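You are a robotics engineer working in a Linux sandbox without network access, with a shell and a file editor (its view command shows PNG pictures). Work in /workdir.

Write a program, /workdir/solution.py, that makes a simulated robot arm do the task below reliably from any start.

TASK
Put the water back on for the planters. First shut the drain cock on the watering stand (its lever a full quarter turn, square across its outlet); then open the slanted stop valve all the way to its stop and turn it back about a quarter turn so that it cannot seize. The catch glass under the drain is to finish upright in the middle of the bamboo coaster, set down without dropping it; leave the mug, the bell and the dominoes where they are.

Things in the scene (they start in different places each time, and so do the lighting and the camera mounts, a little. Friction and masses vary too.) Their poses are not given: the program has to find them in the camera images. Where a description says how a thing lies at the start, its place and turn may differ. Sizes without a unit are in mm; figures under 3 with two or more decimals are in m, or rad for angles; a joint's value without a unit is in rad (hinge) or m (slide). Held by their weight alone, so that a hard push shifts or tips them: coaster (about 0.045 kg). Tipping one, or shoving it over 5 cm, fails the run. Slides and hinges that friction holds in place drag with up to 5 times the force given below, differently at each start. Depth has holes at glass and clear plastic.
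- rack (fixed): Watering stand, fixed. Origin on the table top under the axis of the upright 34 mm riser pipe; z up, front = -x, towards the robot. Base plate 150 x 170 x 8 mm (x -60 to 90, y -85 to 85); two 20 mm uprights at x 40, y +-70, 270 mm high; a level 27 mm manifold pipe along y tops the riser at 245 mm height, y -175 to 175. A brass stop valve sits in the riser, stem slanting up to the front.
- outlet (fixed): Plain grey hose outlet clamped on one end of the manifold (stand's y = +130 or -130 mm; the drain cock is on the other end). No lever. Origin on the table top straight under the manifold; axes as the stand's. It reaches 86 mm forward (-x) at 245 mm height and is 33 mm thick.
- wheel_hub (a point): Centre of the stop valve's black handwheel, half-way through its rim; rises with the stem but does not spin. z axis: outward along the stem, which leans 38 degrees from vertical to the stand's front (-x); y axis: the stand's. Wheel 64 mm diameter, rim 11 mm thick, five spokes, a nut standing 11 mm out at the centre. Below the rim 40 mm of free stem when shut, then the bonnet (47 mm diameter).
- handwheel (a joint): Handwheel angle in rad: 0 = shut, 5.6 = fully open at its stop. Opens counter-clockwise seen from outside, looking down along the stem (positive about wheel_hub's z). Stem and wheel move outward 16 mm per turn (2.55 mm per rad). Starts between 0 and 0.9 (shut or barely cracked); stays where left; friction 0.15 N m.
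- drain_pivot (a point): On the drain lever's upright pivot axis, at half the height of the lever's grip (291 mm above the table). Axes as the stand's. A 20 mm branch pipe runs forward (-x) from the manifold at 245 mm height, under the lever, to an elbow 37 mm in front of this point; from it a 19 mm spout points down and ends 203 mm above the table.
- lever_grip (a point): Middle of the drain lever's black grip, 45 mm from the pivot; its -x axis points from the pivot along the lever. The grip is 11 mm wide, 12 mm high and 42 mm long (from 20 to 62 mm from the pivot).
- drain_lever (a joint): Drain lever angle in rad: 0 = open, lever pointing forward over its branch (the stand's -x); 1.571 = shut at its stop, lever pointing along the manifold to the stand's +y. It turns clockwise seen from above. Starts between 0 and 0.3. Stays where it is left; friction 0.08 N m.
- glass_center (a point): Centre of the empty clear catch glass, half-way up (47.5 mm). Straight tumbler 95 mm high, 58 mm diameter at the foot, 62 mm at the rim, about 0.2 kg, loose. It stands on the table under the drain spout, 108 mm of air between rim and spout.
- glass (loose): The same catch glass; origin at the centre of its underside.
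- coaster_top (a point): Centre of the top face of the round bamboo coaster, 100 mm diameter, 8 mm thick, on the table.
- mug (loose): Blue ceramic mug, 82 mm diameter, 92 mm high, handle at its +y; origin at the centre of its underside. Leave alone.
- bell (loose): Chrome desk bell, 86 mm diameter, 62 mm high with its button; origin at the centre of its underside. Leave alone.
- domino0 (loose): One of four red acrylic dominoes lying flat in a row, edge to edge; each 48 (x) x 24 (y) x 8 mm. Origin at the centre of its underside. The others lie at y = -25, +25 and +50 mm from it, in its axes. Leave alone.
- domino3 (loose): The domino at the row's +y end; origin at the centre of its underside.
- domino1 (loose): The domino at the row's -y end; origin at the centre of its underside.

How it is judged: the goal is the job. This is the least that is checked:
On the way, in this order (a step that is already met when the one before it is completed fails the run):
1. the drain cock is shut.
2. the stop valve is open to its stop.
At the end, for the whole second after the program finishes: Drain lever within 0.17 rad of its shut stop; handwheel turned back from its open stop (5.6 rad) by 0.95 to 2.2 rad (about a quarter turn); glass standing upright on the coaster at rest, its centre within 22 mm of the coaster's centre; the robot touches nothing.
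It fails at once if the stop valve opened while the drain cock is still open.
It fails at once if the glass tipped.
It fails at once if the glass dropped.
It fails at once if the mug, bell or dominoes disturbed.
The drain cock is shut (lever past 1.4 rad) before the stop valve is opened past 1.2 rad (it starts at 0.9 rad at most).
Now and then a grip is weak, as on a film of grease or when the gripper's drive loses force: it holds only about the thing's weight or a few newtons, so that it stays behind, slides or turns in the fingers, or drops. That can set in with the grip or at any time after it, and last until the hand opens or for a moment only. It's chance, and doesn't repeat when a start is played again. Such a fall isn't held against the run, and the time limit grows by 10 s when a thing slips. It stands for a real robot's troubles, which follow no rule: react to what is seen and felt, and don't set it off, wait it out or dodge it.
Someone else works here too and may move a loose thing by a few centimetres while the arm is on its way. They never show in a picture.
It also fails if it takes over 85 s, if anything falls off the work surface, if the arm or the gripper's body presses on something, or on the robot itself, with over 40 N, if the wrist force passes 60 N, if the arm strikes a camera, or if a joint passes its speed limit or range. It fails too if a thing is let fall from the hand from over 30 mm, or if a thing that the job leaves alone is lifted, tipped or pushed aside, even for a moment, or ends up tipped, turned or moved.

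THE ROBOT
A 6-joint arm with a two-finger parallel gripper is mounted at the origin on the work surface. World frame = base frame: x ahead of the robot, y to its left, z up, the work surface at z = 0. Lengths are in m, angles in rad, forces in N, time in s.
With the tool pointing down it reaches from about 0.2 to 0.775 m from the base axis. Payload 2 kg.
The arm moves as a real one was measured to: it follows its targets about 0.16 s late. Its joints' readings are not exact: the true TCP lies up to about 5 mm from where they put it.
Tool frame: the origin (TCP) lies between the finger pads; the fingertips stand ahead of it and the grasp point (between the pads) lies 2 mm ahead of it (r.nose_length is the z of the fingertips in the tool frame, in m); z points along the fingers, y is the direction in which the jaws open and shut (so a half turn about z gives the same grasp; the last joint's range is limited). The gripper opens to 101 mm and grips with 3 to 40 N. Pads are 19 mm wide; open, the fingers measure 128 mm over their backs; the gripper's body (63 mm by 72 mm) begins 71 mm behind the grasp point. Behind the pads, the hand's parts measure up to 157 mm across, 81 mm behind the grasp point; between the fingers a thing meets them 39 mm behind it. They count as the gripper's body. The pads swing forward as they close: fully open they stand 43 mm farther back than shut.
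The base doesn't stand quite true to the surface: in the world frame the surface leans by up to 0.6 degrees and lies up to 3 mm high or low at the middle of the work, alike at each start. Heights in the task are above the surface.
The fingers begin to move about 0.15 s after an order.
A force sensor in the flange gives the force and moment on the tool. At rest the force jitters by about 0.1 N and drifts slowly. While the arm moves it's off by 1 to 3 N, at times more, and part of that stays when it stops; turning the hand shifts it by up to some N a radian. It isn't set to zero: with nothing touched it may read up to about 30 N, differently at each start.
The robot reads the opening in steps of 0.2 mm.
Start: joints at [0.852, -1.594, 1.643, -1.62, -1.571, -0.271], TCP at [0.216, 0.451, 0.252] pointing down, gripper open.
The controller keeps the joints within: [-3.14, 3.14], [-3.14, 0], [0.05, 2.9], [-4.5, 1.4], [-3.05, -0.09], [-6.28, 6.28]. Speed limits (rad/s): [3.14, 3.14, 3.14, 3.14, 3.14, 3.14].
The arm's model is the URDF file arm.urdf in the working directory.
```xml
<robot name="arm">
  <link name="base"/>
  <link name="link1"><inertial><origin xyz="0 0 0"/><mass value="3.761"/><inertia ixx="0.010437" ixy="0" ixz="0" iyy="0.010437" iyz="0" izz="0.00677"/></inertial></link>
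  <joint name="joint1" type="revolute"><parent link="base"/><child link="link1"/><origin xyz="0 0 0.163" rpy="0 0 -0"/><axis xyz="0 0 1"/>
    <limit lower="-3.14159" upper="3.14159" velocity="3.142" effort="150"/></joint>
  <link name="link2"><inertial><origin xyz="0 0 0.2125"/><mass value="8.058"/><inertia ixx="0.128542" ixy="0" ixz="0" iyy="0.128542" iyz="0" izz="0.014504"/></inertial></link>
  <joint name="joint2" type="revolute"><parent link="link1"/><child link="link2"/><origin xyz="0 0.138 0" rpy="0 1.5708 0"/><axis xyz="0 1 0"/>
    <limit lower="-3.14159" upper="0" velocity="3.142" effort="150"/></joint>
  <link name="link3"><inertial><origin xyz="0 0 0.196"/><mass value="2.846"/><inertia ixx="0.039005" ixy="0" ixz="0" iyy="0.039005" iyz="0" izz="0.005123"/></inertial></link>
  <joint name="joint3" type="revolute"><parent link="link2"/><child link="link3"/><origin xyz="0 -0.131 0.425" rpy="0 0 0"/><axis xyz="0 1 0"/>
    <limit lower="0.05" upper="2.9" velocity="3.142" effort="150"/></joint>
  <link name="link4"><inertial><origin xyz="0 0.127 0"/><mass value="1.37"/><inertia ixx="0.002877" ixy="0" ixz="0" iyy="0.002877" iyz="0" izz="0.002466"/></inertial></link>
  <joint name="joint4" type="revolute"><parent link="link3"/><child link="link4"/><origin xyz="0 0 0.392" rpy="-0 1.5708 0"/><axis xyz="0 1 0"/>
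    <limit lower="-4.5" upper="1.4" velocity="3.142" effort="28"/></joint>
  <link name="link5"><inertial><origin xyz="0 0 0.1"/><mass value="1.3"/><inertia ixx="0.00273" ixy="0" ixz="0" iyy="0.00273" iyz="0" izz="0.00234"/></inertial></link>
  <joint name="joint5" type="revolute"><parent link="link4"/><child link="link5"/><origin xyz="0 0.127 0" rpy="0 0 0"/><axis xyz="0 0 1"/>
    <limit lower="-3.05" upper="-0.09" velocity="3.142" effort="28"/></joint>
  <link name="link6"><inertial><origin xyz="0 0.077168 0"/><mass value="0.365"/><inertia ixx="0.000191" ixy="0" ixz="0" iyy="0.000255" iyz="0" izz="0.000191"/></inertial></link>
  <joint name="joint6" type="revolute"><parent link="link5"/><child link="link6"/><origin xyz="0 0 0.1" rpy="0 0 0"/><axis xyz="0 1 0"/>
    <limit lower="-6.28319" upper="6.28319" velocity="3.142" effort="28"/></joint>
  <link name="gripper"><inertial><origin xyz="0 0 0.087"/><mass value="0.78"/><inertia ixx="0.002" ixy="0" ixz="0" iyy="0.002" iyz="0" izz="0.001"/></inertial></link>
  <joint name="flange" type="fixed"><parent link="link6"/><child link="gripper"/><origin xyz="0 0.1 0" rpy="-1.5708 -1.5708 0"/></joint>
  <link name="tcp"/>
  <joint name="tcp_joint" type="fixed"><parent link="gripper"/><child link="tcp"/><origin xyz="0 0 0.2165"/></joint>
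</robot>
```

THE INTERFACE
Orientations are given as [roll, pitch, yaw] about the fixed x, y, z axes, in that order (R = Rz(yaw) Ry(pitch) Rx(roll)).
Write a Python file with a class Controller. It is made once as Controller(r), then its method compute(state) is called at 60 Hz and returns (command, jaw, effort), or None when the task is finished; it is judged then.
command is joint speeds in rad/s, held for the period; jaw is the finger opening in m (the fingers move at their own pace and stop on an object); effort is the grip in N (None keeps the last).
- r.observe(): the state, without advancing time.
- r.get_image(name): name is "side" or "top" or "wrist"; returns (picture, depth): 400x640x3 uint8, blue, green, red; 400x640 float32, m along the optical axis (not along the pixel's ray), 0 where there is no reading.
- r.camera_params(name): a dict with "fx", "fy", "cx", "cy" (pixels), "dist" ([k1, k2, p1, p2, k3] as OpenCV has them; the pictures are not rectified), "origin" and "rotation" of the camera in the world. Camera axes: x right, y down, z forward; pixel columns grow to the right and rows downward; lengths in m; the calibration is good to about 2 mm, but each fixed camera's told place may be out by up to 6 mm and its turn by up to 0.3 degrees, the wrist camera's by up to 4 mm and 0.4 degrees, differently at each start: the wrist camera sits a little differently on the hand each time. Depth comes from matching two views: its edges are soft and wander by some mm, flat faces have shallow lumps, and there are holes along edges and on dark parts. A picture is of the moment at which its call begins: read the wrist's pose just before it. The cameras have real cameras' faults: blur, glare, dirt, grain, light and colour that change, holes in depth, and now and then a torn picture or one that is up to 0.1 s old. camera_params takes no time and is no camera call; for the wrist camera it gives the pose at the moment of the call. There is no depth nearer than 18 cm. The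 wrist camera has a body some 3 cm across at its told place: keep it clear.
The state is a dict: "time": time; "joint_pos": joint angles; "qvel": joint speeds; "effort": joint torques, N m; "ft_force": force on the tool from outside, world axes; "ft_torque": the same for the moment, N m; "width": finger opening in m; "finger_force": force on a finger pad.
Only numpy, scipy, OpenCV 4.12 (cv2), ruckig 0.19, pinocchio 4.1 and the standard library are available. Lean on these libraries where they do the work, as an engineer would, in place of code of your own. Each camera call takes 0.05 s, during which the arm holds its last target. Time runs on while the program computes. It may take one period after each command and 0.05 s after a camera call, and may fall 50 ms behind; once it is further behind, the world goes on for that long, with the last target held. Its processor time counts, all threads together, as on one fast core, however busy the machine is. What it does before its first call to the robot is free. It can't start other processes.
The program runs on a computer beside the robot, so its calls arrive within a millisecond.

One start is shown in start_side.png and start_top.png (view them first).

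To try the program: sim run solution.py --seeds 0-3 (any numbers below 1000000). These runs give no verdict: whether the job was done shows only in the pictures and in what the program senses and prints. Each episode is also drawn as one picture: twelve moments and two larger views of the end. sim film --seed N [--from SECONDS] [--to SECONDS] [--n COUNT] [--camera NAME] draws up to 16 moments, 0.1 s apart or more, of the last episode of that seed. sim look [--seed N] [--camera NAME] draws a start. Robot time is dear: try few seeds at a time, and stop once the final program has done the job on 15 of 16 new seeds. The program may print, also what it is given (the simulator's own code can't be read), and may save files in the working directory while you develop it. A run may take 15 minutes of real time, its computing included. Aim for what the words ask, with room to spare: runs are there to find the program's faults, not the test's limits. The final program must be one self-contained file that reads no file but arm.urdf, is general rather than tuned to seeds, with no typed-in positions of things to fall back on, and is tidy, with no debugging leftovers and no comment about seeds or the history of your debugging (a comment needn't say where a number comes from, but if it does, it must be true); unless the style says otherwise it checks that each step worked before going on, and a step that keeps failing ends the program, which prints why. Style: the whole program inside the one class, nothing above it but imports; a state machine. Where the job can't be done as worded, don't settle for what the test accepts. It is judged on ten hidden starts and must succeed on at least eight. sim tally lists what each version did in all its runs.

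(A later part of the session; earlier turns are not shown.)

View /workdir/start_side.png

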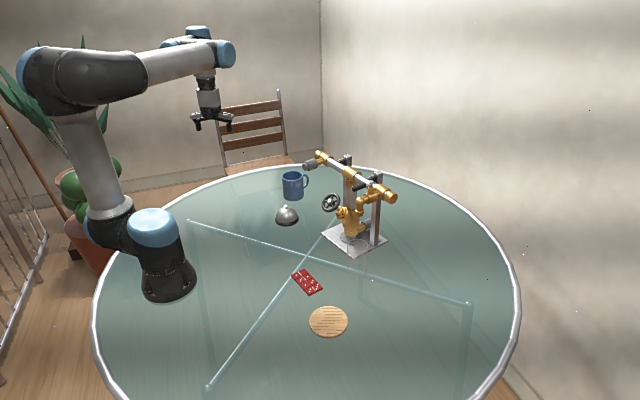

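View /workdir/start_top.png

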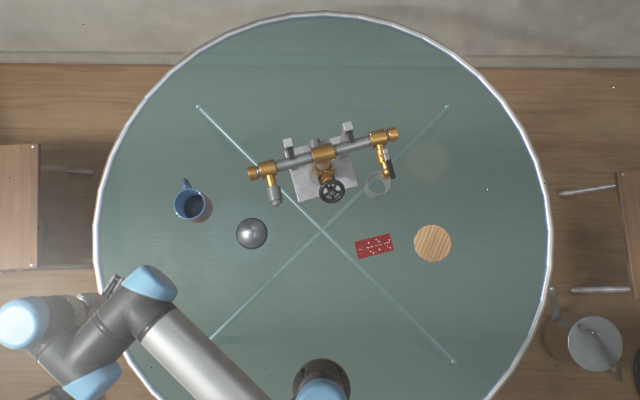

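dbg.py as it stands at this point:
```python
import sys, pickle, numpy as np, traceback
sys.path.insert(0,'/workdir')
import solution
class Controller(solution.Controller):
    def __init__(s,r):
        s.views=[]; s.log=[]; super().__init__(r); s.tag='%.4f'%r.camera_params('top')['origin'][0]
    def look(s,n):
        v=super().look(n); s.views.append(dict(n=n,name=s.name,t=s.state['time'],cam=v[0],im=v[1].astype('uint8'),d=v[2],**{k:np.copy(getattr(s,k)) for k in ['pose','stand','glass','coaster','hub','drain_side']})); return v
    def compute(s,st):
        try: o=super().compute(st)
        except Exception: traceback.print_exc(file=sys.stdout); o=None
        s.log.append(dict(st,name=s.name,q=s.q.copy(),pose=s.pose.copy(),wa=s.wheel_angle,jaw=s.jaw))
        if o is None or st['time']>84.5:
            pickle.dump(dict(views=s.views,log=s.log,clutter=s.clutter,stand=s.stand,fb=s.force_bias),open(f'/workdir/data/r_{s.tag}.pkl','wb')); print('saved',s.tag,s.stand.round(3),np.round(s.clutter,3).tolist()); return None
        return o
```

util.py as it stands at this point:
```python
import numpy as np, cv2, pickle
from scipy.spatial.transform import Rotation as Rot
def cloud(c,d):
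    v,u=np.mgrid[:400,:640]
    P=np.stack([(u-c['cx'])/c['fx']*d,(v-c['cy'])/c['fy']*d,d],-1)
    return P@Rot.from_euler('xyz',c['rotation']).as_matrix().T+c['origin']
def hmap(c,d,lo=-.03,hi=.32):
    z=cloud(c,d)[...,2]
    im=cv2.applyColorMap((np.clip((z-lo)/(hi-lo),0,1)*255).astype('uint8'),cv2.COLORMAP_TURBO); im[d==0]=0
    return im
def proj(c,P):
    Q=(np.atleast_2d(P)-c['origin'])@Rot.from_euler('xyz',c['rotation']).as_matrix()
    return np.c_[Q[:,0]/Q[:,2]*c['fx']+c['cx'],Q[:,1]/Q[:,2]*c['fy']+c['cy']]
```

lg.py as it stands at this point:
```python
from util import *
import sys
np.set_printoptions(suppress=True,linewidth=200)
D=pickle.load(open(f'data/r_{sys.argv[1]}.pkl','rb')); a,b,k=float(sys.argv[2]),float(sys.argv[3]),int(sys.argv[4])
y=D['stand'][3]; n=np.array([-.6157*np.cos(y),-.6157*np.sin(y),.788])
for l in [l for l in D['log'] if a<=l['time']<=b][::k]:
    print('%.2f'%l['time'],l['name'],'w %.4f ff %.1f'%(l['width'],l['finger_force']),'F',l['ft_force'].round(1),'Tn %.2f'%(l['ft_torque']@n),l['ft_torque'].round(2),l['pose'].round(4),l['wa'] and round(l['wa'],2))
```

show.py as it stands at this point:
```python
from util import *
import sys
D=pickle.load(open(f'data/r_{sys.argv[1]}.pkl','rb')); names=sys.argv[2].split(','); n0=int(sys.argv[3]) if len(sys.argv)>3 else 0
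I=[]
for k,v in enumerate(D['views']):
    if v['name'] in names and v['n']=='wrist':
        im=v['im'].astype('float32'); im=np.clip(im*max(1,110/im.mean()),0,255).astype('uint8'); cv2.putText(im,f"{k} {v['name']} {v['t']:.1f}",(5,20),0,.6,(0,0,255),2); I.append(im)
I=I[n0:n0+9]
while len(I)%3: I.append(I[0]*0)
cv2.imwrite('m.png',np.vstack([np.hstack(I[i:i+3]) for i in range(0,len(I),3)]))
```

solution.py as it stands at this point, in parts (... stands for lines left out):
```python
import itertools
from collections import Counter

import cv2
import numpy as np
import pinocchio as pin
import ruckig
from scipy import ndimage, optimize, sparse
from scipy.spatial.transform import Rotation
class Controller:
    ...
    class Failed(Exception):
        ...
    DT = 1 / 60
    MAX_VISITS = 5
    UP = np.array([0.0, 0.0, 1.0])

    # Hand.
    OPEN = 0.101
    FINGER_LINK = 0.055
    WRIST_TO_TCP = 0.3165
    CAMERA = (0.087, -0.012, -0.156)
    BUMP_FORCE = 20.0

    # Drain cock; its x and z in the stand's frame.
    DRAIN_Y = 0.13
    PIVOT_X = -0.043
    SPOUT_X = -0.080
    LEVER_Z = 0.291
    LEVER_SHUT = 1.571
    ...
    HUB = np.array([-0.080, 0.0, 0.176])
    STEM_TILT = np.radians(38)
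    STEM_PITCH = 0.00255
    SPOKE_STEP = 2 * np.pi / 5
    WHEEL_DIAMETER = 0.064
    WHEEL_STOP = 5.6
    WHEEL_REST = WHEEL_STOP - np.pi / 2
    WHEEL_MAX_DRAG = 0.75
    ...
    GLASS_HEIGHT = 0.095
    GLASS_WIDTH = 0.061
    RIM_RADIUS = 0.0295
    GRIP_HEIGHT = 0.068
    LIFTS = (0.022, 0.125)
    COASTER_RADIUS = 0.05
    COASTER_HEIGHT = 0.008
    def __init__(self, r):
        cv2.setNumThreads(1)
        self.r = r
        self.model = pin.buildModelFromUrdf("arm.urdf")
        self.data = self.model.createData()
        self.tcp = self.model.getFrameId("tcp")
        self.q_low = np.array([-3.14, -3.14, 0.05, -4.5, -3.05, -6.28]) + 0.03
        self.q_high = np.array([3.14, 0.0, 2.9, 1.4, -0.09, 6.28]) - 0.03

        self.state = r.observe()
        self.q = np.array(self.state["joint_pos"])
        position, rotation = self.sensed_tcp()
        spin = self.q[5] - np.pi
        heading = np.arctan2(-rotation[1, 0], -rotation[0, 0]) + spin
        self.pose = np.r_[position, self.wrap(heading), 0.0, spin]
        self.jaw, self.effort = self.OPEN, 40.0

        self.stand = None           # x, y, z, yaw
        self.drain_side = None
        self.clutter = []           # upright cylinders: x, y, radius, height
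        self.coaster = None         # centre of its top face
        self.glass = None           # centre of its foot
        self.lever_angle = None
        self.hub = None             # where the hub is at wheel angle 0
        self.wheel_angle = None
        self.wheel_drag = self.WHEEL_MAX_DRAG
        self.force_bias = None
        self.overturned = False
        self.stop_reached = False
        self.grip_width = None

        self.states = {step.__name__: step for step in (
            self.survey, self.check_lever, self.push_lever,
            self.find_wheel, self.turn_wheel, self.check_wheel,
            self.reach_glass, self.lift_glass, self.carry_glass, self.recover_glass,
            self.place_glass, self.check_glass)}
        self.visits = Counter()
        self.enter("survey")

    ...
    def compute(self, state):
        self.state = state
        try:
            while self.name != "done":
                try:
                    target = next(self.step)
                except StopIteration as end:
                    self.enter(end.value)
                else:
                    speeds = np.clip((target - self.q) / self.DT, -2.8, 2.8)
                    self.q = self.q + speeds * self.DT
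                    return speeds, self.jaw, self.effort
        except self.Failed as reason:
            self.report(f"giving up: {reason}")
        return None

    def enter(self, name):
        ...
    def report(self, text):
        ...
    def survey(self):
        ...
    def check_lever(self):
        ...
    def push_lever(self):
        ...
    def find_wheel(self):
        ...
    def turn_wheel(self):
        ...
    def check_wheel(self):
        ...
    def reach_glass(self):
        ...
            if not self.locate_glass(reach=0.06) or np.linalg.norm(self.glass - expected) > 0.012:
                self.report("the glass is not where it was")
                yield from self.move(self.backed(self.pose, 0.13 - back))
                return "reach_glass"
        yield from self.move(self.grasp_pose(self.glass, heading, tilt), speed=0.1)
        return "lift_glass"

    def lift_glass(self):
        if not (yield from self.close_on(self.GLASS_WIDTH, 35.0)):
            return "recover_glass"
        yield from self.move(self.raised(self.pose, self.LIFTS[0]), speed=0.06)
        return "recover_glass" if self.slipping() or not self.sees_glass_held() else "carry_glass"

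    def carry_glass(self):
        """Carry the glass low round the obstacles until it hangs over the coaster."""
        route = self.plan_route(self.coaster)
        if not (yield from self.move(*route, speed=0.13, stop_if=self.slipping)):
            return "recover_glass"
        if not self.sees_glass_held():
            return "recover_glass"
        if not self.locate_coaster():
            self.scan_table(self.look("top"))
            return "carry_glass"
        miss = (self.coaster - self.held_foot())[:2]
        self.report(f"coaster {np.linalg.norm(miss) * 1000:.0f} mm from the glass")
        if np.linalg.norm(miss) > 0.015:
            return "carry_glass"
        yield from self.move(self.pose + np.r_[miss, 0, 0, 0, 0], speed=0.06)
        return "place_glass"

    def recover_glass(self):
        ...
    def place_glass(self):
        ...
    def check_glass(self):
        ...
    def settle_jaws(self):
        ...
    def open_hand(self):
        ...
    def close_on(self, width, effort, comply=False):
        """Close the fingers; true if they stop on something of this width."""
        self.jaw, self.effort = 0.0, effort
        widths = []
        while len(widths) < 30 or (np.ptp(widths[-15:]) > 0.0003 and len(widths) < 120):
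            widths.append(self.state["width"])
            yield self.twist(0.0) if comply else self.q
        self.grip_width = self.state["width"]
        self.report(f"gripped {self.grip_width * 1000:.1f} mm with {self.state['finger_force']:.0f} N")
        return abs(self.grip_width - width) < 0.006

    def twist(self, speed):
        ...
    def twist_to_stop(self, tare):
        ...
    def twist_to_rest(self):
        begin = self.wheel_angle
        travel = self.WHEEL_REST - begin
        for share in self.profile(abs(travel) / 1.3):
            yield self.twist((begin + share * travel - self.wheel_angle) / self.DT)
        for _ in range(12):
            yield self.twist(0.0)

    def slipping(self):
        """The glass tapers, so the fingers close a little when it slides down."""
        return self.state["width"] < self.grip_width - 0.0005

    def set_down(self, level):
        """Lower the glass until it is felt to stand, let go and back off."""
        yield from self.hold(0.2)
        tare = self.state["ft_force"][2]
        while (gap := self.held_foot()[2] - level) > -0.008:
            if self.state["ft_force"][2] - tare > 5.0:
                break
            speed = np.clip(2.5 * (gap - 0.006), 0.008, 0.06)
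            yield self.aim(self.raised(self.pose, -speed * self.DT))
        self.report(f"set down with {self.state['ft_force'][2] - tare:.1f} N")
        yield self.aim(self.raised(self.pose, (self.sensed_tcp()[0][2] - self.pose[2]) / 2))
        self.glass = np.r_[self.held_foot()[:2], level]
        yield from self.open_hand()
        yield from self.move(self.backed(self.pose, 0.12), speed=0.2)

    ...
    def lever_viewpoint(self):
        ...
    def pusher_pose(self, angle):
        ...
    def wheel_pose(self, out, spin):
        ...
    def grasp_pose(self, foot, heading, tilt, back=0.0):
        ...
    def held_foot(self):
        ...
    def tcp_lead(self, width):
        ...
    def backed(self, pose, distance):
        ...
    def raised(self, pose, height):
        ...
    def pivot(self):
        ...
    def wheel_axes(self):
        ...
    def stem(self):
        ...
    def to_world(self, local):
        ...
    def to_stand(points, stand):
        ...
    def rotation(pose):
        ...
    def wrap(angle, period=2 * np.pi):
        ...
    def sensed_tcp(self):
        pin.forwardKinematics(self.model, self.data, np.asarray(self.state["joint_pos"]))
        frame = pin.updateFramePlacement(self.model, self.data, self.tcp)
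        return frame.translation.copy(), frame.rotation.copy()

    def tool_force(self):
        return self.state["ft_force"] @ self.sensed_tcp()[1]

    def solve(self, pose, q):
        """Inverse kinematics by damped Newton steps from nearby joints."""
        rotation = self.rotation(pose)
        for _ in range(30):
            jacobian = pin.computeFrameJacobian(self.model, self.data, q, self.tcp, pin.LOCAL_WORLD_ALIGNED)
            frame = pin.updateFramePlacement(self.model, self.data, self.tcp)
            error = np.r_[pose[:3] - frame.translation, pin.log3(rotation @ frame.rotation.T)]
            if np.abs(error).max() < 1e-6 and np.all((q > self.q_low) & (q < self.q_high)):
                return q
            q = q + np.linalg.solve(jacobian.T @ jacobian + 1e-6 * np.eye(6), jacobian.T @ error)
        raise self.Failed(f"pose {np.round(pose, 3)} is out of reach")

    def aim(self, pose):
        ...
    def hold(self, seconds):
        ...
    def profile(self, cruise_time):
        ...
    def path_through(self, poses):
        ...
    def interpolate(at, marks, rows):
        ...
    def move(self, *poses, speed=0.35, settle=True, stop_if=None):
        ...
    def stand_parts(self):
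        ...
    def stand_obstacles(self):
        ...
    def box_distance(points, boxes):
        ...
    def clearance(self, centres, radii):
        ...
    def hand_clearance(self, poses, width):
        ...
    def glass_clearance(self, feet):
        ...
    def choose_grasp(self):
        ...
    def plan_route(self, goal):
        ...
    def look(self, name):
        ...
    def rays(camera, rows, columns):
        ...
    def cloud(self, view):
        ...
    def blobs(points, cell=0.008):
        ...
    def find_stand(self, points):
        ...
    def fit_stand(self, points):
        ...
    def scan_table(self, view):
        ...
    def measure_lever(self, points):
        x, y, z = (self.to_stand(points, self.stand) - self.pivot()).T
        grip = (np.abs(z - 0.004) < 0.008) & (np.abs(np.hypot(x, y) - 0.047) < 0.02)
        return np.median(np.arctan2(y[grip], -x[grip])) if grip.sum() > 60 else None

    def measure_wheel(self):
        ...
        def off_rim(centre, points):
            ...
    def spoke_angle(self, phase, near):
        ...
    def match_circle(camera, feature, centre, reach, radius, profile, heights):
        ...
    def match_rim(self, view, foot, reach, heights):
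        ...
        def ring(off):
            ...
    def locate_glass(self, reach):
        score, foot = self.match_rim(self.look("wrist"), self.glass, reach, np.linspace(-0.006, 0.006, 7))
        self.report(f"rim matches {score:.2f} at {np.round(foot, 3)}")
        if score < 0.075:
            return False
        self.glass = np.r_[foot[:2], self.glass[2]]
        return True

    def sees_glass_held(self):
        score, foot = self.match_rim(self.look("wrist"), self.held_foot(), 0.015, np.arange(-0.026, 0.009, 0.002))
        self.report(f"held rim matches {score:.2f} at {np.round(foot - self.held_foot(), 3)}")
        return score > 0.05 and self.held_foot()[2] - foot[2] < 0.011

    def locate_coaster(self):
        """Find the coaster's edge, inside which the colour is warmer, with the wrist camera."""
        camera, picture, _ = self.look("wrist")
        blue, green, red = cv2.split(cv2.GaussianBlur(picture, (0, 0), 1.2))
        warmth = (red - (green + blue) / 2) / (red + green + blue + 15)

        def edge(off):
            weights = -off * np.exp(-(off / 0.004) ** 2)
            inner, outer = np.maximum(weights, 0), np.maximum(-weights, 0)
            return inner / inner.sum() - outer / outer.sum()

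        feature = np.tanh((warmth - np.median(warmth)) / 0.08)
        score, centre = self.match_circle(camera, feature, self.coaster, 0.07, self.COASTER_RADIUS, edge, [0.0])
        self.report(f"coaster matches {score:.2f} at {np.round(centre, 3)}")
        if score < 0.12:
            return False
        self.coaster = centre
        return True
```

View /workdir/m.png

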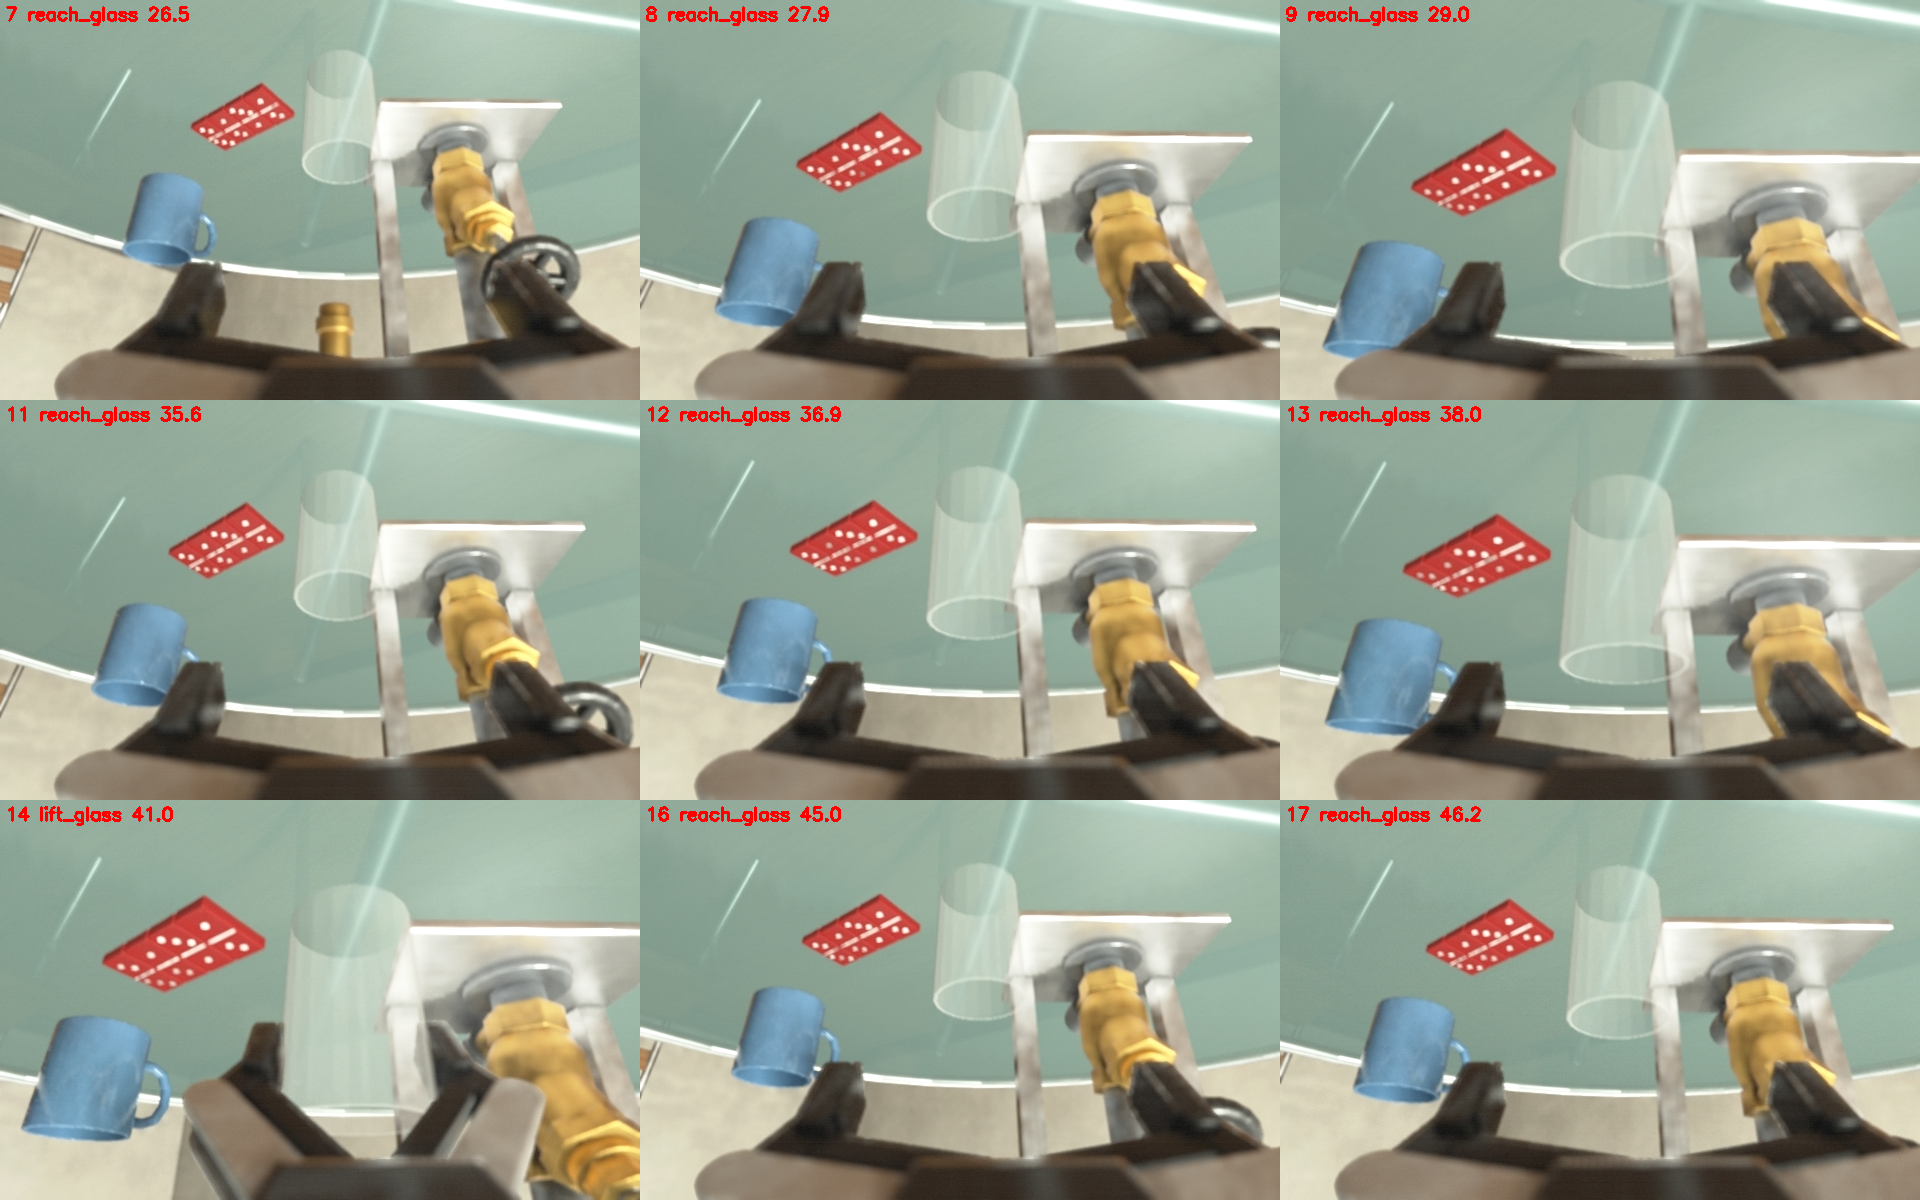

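```bash
cd /workdir; cat > ed.py <<'E'
def edit(pairs,f='solution.py'):
    s=open(f).read()
    for a,b in pairs:
        if isinstance(a,tuple):
            i=s.index(a[0]); j=s.index(a[1],i); s=s[:i]+b+s[j:]
        else:
            assert s.count(a)==1,(s.count(a),a); s=s.replace(a,b)
    open(f,'w').write(s)
E
python3 - <<'E'
from ed import edit
edit([
("from collections import Counter","from collections import Counter, deque"),
("        self.grip_width = None\n\n","        self.grip_width = None\n        self.moments = deque(maxlen=6)\n        self.empty_moment = None\n        self.loaded_moment = None\n\n"),
("        self.state = state\n        try:","        self.state = state\n        self.moments.append(state[\"ft_torque\"] @ self.sensed_tcp()[1])\n        try:"),
(("    def lift_glass","    def carry_glass"),'''    def lift_glass(self):
        """Grip and lift; the moment at the wrist tells whether the glass came along."""
        self.empty_moment = self.tool_moment()
        if not (yield from self.close_on(self.GLASS_WIDTH, 35.0)):
            return "recover_glass"
        yield from self.move(self.raised(self.pose, self.LIFTS[0]), speed=0.06)
        self.loaded_moment = self.tool_moment()
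        weight = (self.loaded_moment - self.empty_moment)[1] / (self.FLANGE_TO_TCP * np.sin(self.pose[4]))
        self.report(f"carrying {weight:.1f} N")
        return "carry_glass" if weight > 0.8 and not self.slipping() else "recover_glass"

'''),
("        if not self.sees_glass_held():\n            return \"recover_glass\"\n",""),
("        yield from self.move(self.pose + np.r_[miss, 0, 0, 0, 0], speed=0.06)\n        return \"place_glass\"",
 "        yield from self.move(self.pose + np.r_[miss, 0, 0, 0, 0], speed=0.06)\n        return \"place_glass\""),
("    WRIST_TO_TCP = 0.3165\n","    FLANGE_TO_TCP = 0.2165\n    WRIST_TO_TCP = 0.3165\n"),
("        return abs(self.grip_width - width) < 0.006\n","        return abs(self.grip_width - width) < 0.006 and self.state[\"finger_force\"] > effort / 2\n"),
("true if they stop on something of this width","true if they press firmly on something of this width"),
(("    def slipping","    def set_down"),'''    def slipping(self):
        """True if the grip slackens, the fingers close further or the glass's weight goes."""
        load = np.linalg.norm(self.loaded_moment - self.empty_moment)
        return (self.state["finger_force"] < self.effort / 2
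                or self.state["width"] < self.grip_width - 0.0007
                or np.linalg.norm(self.tool_moment() - self.loaded_moment) > max(0.7 * load, 0.16))

'''),
("    def solve(self","    def tool_moment(self):\n        return np.mean(self.moments, axis=0)\n\n    def solve(self"),
(("    def sees_glass_held","    def locate_coaster"),""),
("        return np.median(np.arctan2(y[grip], -x[grip])) if grip.sum() > 60 else None",
 "        if grip.sum() < 60:\n            return None\n        return np.percentile(np.arctan2(y[grip], -x[grip]), [5, 95]).mean()"),
])
E
sim run dbg.py --seeds 0-3
```

```text
seed 0: ran (41.81 s, 0.14 s of it while the program computed)
  peaks (forces smoothed over 0.04 s; joint_speed as a share of its limit): {'wrist_N': 20.69, 'joint_speed': 0.76}
  printed:
      2.8 s check_lever: lever at 0.15 rad
      8.1 s push_lever: drag 7.4 N, ended with 15.7 N at 1.56 rad
     10.0 s check_lever: lever at 1.54 rad
     14.4 s find_wheel: wheel at 0.28 rad
     16.5 s turn_wheel: gripped 62.6 mm with 41 N
     20.9 s turn_wheel: stop felt at 5.60 rad with 0.61 N m (drag 0.18 N m)
     24.3 s check_wheel: wheel at 4.04 rad (4.04 by the stem's rise)
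     26.4 s reach_glass: rim matches 0.17 at [ 0.451 -0.063  0.001]
     26.4 s reach_glass: grasp tilted 34 deg with 23 mm to spare
     27.8 s reach_glass: rim matches 0.20 at [ 0.45  -0.062  0.001]
     28.9 s reach_glass: rim matches 0.21 at [ 0.451 -0.062  0.001]
     30.9 s lift_glass: gripped 60.5 mm with 39 N
     31.9 s lift_glass: carrying 3.1 N
     31.9 s carry_glass: route of 22 steps with 38 mm to spare
     36.4 s carry_glass: coaster matches 0.50 at [0.449 0.376 0.009]
     36.4 s carry_glass: coaster 6 mm from the glass
     38.4 s place_glass: set down with 5.8 N
     40.2 s check_glass: coaster matches 0.47 at [0.448 0.376 0.009]
     40.2 s check_glass: rim matches 0.23 at [0.45  0.378 0.013]
     40.2 s check_glass: glass stands 3 mm from the coaster's centre
    saved 0.3157 [ 0.596 -0.015  0.001 -0.632] [[0.377, 0.17, 0.043, 0.061], [0.507, -0.349, 0.058, 0.092], [0.669, -0.039, 0.058, 0.076], [0.442, -0.173, 0.05, 0.008]]
seed 1: ran (42.87 s, 0.22 s of it while the program computed)
  peaks (forces smoothed over 0.04 s; joint_speed as a share of its limit): {'wrist_N': 20.72, 'joint_speed': 0.76}
  printed:
      2.5 s check_lever: lever at 0.17 rad
      7.8 s push_lever: drag 8.3 N, ended with 17.0 N at 1.56 rad
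      9.7 s check_lever: lever at 1.54 rad
     14.4 s find_wheel: wheel at 0.75 rad
     16.5 s turn_wheel: gripped 62.6 mm with 41 N
     20.6 s turn_wheel: stop felt at 5.60 rad with 0.81 N m (drag 0.32 N m)
     24.0 s check_wheel: wheel at 4.04 rad (4.02 by the stem's rise)
     26.1 s reach_glass: rim matches 0.15 at [0.598 0.251 0.005]
     26.1 s reach_glass: grasp tilted 34 deg with 12 mm to spare
     27.5 s reach_glass: rim matches 0.19 at [0.6   0.251 0.003]
     28.6 s reach_glass: rim matches 0.22 at [0.597 0.251 0.005]
     30.5 s lift_glass: gripped 59.0 mm with 40 N
     31.4 s lift_glass: carrying 2.8 N
     31.4 s carry_glass: route of 24 steps with 27 mm to spare
     36.1 s carry_glass: coaster matches 0.89 at [ 0.534 -0.248  0.013]
     36.1 s carry_glass: coaster 11 mm from the glass
     39.4 s place_glass: set down with 5.6 N
     41.2 s check_glass: coaster matches 0.74 at [ 0.533 -0.248  0.013]
     41.2 s check_glass: rim matches 0.26 at [ 0.535 -0.25   0.007]
     41.2 s check_glass: glass stands 3 mm from the coaster's centre
    saved 0.2982 [0.696 0.136 0.005 0.157] [[0.395, -0.16, 0.043, 0.057], [0.472, 0.316, 0.059, 0.1], [0.387, 0.197, 0.05, 0.008], [0.497, 0.327, 0.045, 0.105]]
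seed 2: ran (41.41 s, 0.21 s of it while the program computed)
  peaks (forces smoothed over 0.04 s; joint_speed as a share of its limit): {'wrist_N': 19.31, 'joint_speed': 0.76}; upsets: ['coaster was moved 19 mm at 33.7 s']
  printed:
      3.0 s check_lever: lever at 0.23 rad
      8.0 s push_lever: drag 5.5 N, ended with 13.5 N at 1.55 rad
      9.9 s check_lever: lever at 1.57 rad
     14.6 s find_wheel: wheel at 0.54 rad
     16.6 s turn_wheel: gripped 62.9 mm with 41 N
     20.8 s turn_wheel: stop felt at 5.61 rad with 0.93 N m (drag 0.34 N m)
     24.2 s check_wheel: wheel at 4.03 rad (4.04 by the stem's rise)
     26.2 s reach_glass: rim matches 0.21 at [0.661 0.053 0.003]
     26.2 s reach_glass: grasp tilted 40 deg with 30 mm to spare
     27.6 s reach_glass: rim matches 0.21 at [0.661 0.053 0.003]
     28.7 s reach_glass: rim matches 0.19 at [0.662 0.052 0.003]
     30.6 s lift_glass: gripped 60.0 mm with 44 N
     31.6 s lift_glass: carrying 3.2 N
     31.6 s carry_glass: route of 16 steps with 41 mm to spare
     35.6 s carry_glass: coaster matches 0.46 at [0.488 0.374 0.009]
     35.6 s carry_glass: coaster 11 mm from the glass
     38.0 s place_glass: set down with 5.4 N
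     39.8 s check_glass: coaster matches 0.43 at [0.489 0.375 0.009]
     39.8 s check_glass: rim matches 0.21 at [0.489 0.376 0.013]
     39.8 s check_glass: glass stands 1 mm from the coaster's centre
    saved 0.3096 [ 0.64  -0.102  0.001 -0.714] [[0.435, -0.334, 0.058, 0.092], [0.439, -0.164, 0.043, 0.061], [0.45, 0.173, 0.051, 0.008]]
seed 3: ran (28.28 s, 0.1 s of it while the program computed)
  peaks (forces smoothed over 0.04 s; joint_speed as a share of its limit): {'wrist_N': 25.65, 'joint_speed': 0.76}; upsets: ['coaster was moved 25 mm at 26.4 s']
  printed:
      2.5 s check_lever: lever at 0.19 rad
      7.9 s push_lever: drag 5.6 N, ended with 14.0 N at 1.60 rad
      9.8 s check_lever: lever at 1.53 rad
     14.6 s find_wheel: wheel at 0.59 rad
     16.7 s turn_wheel: gripped 62.6 mm with 42 N
     21.0 s turn_wheel: stop felt at 5.62 rad with 0.76 N m (drag 0.22 N m)
     24.4 s check_wheel: wheel at 4.04 rad (4.05 by the stem's rise)
     26.6 s reach_glass: rim matches 0.21 at [0.436 0.162 0.001]
     26.6 s reach_glass: giving up: no room to take hold of the glass
    saved 0.3227 [0.529 0.042 0.003 0.115] [[0.379, -0.226, 0.043, 0.062], [0.508, -0.375, 0.059, 0.095], [0.6, 0.056, 0.056, 0.069], [0.368, 0.229, 0.051, 0.008], [0.602, 0.05, 0.063, 0.067]]
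seed 0 drawn, picture: /workdir/pics/film_11_0.png
seed 1 drawn, picture: /workdir/pics/film_11_1.png
seed 2 drawn, picture: /workdir/pics/film_11_2.png
seed 3 drawn, picture: /workdir/pics/film_11_3.png
4 run
```

View /workdir/pics/film_11_1.png

```bash
cd /workdir; cat > off.py <<'E'
from util import *
import solution, sys
np.set_printoptions(suppress=True,linewidth=200,precision=3)
class R:
    def observe(s): return dict(time=0,joint_pos=np.array([0.852,-1.594,1.643,-1.62,-1.571,-0.271]))
def load(tag,k=-1):
    D=pickle.load(open(f'data/r_{tag}.pkl','rb')); c=solution.Controller(R()); v=D['views'][k]
    for a in ['pose','stand','glass','coaster','hub','drain_side']: setattr(c,a,v[a])
    c.clutter=D['clutter']; c.look=lambda n:(v['cam'],v['im'].astype('float32'),v['d']); return c,D
E
cat > an.py <<'E'
from off import *
c,D=load('0.3227'); c.locate_glass(.09); print(c.to_stand(c.glass,c.stand),c.pose)
for tilt in [30,34,40,46]:
  for turn in range(-60,61,30):
    g=c.grasp_pose(c.glass,c.pose[3]+np.radians(turn),np.radians(tilt)); r=c.backed(g,.09)
    print(tilt,turn,c.hand_clearance(np.vstack([np.linspace(c.pose,r,4),np.linspace(r,g,5)]),c.OPEN),c.hand_clearance(np.array([g,c.raised(g,.022)]),.061))
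print(D['log'][-1]['q'])
for t in ['0.3157','0.2982','0.3096']:
    c,D=load(t); L=[l for l in D['log'] if l['name']=='carry_glass']; M=[]
    for l in L: c.state=l; M.append(l['ft_torque']@c.sensed_tcp()[1])
    M=np.array(M); M=np.array([M[i:i+6].mean(0) for i in range(len(M)-6)]); print(np.abs(M-M[0]).max(0),np.ptp([l['width'] for l in L]),min(l['finger_force'] for l in L))
E
python3 an.py; python3 lg.py 0.3227 7.5 8.2 3; python3 show.py 0.2982 reach_glass,carry_glass,check_glass
```

View /workdir/m.png

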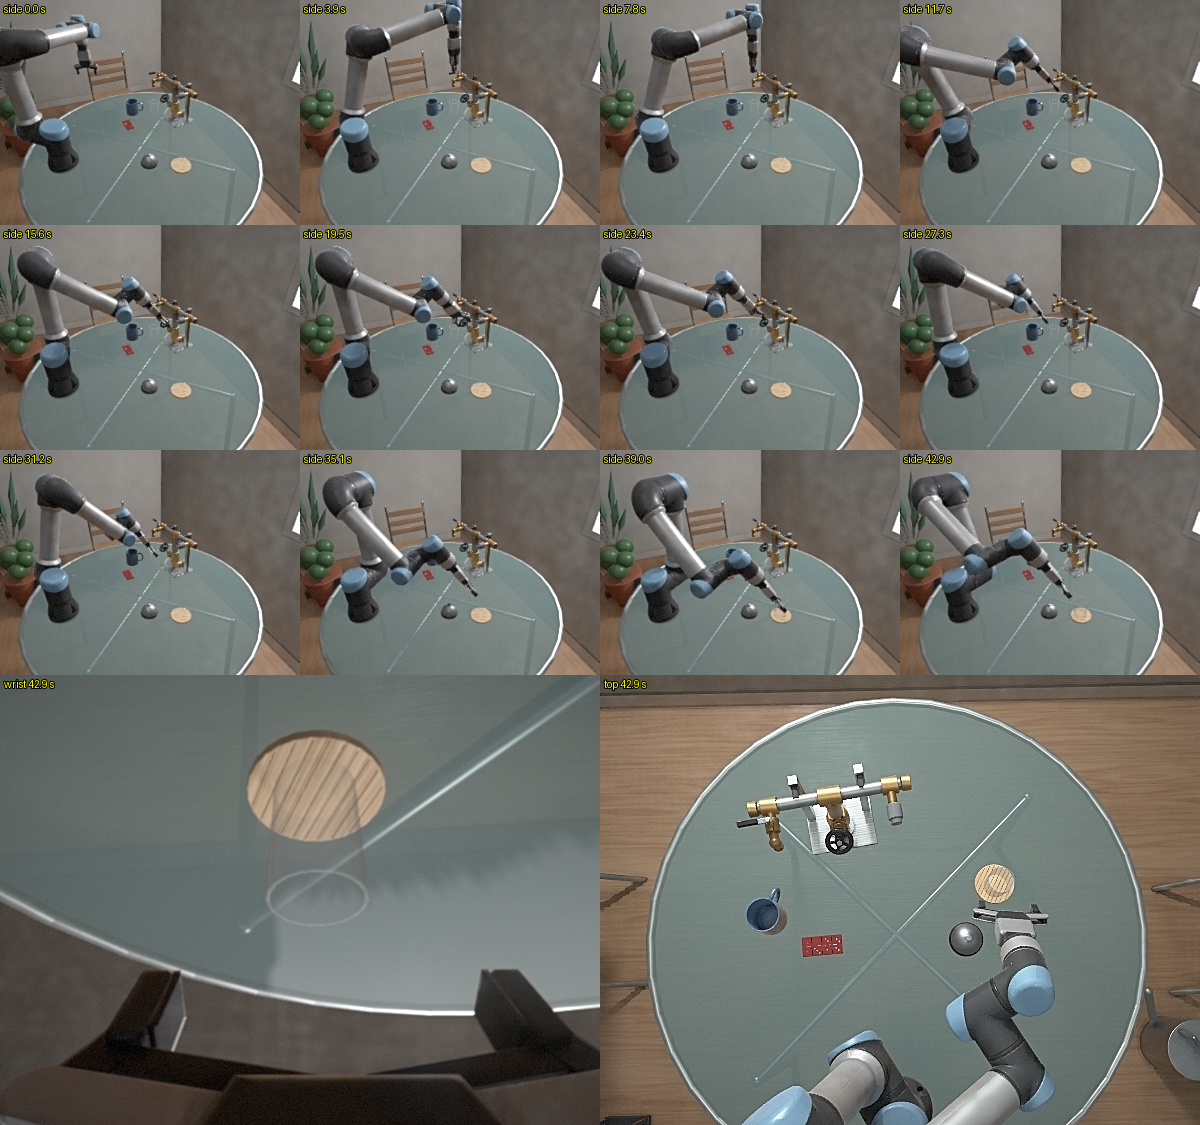

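```text
  0.0 s survey: rim matches 0.21 at [0.436 0.162 0.001]
[-0.079  0.131  0.   ] [ 0.33   0.149  0.205  0.115  0.663 -6.283]
30 -60 [ -inf 0.084 0.055  -inf  -inf  -inf  -inf  -inf  -inf] [-inf -inf]
30 -30 [ -inf 0.09  0.061 0.039 0.039 0.028 0.02  0.018 0.018] [0.018 0.008]
30 0 [ -inf  -inf 0.057 0.039 0.039 0.028 0.02  0.018 0.018] [0.018 0.008]
30 30 [  -inf   -inf  0.029 -0.004 -0.004 -0.009 -0.004  0.009  0.018] [0.018 0.008]
30 60 [  -inf   -inf  0.006 -0.013 -0.013 -0.007 -0.004 -0.006 -0.005] [-0.005 -0.   ]
34 -60 [ -inf 0.086 0.062  -inf  -inf  -inf  -inf  -inf  -inf] [-inf -inf]
34 -30 [ -inf  -inf 0.069 0.05  0.05  0.038 0.029 0.027 0.027] [0.027 0.015]
34 0 [ -inf  -inf  -inf 0.048 0.048 0.038 0.029 0.026 0.027] [0.027 0.014]
34 30 [  -inf   -inf   -inf -0.004 -0.004 -0.009 -0.004  0.009  0.023] [0.027 0.014]
34 60 [  -inf   -inf  0.003 -0.024 -0.024 -0.015 -0.011 -0.012 -0.011] [-0.011 -0.004]
40 -60 [ -inf 0.089  -inf  -inf  -inf  -inf  -inf  -inf  -inf] [-inf -inf]
40 -30 [ -inf  -inf 0.079 0.066 0.066 0.053 0.044 0.039 0.04 ] [0.04  0.025]
40 0 [ -inf  -inf  -inf  -inf  -inf  -inf 0.043 0.039 0.04 ] [0.04  0.024]
40 30 [  -inf   -inf   -inf   -inf   -inf   -inf -0.001  0.011  0.025] [0.032 0.024]
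40 60 [  -inf   -inf  0.    -0.04  -0.04  -0.024 -0.017 -0.017 -0.018] [-0.018 -0.011]
46 -60 [ -inf 0.092  -inf  -inf  -inf  -inf  -inf  -inf  -inf] [-inf -inf]
46 -30 [ -inf  -inf 0.089 0.081 0.081 0.068 0.057 0.051 0.05 ] [0.05  0.035]
46 0 [-inf -inf -inf -inf -inf -inf -inf -inf -inf] [-inf -inf]
46 30 [-inf -inf -inf -inf -inf -inf -inf -inf -inf] [-inf -inf]
46 60 [  -inf   -inf   -inf -0.048 -0.048 -0.027 -0.019 -0.019 -0.02 ] [-0.02  -0.016]
[-0.053 -2.502  2.561 -2.286 -1.467 -3.275]
[0.127 0.086 0.015] 0.0 38.89469720405728
[0.111 0.076 0.028] 0.0 40.21621438088216
[0.175 0.072 0.03 ] 0.0 43.887273402504086
7.50 push_lever w 0.0000 ff 2.3 F [-3.5 -2.4  4.5] Tn 0.17 [-0.47  1.35 -0.03] [ 0.4489  0.2095  0.2968  0.1177  0.     -0.0423] None
7.55 push_lever w 0.0000 ff 2.3 F [-3.8 -2.3  4.1] Tn 0.15 [-0.46  1.35 -0.04] [ 0.4492  0.2097  0.2968  0.1177  0.     -0.0343] None
7.60 push_lever w 0.0000 ff 2.3 F [-4.  -2.5  4.9] Tn 0.15 [-0.45  1.35 -0.03] [ 0.4496  0.2099  0.2968  0.1177  0.     -0.0263] None
7.65 push_lever w 0.0000 ff 2.3 F [-3.9 -2.2  4.9] Tn 0.15 [-0.45  1.36 -0.04] [ 0.4499  0.2101  0.2968  0.1177  0.     -0.0183] None
7.70 push_lever w 0.0000 ff 3.0 F [-5.4 -2.5  5.3] Tn 0.17 [-0.56  1.8  -0.06] [ 0.4503  0.2102  0.2968  0.1177  0.     -0.0103] None
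7.75 push_lever w 0.0000 ff 4.1 F [-7.9 -2.8  6. ] Tn 0.23 [-0.76  2.48 -0.08] [ 0.4506  0.2104  0.2968  0.1177  0.     -0.0023] None
7.80 push_lever w 0.0000 ff 5.1 F [-9.9 -4.2  6.9] Tn 0.27 [-0.93  3.14 -0.1 ] [0.451  0.2106 0.2968 0.1177 0.     0.0057] None
7.85 push_lever w 0.0000 ff 6.2 F [-11.9  -4.6   8.1] Tn 0.32 [-1.11  3.79 -0.12] [0.4514 0.2107 0.2968 0.1177 0.     0.0137] None
7.90 push_lever w 0.0000 ff 7.3 F [-14.2  -5.    9.1] Tn 0.38 [-1.29  4.45 -0.12] [0.4517 0.2109 0.2968 0.1177 0.     0.0217] None
7.95 push_lever w 0.0000 ff 8.4 F [-15.9  -5.    9.8] Tn 0.47 [-1.48  5.11 -0.1 ] [0.4518 0.2109 0.2968 0.1177 0.     0.0238] None
8.00 push_lever w 0.0000 ff 9.4 F [-18.5  -5.3  10. ] Tn 0.53 [-1.62  5.74 -0.06] [0.4515 0.2107 0.2968 0.1177 0.     0.0154] None
8.05 push_lever w 0.0000 ff 9.9 F [-18.9  -6.   11. ] Tn 0.59 [-1.7   6.07 -0.02] [ 0.4503  0.21    0.2968  0.1177  0.     -0.0116] None
8.10 push_lever w 0.0000 ff 9.2 F [-17.5  -5.5  10.4] Tn 0.53 [-1.56  5.62 -0.04] [ 0.4483  0.2089  0.2968  0.1177  0.     -0.0582] None
8.15 push_lever w 0.0000 ff 6.7 F [-12.3  -3.9   8. ] Tn 0.29 [-1.1   4.06 -0.12] [ 0.446   0.2075  0.2968  0.1177  0.     -0.1137] None
8.20 push_lever w 0.0000 ff 2.9 F [-6.  -2.1  4.6] Tn 0.02 [-0.3   1.74 -0.06] [ 0.4437  0.2062  0.2968  0.1177  0.     -0.1665] None
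```

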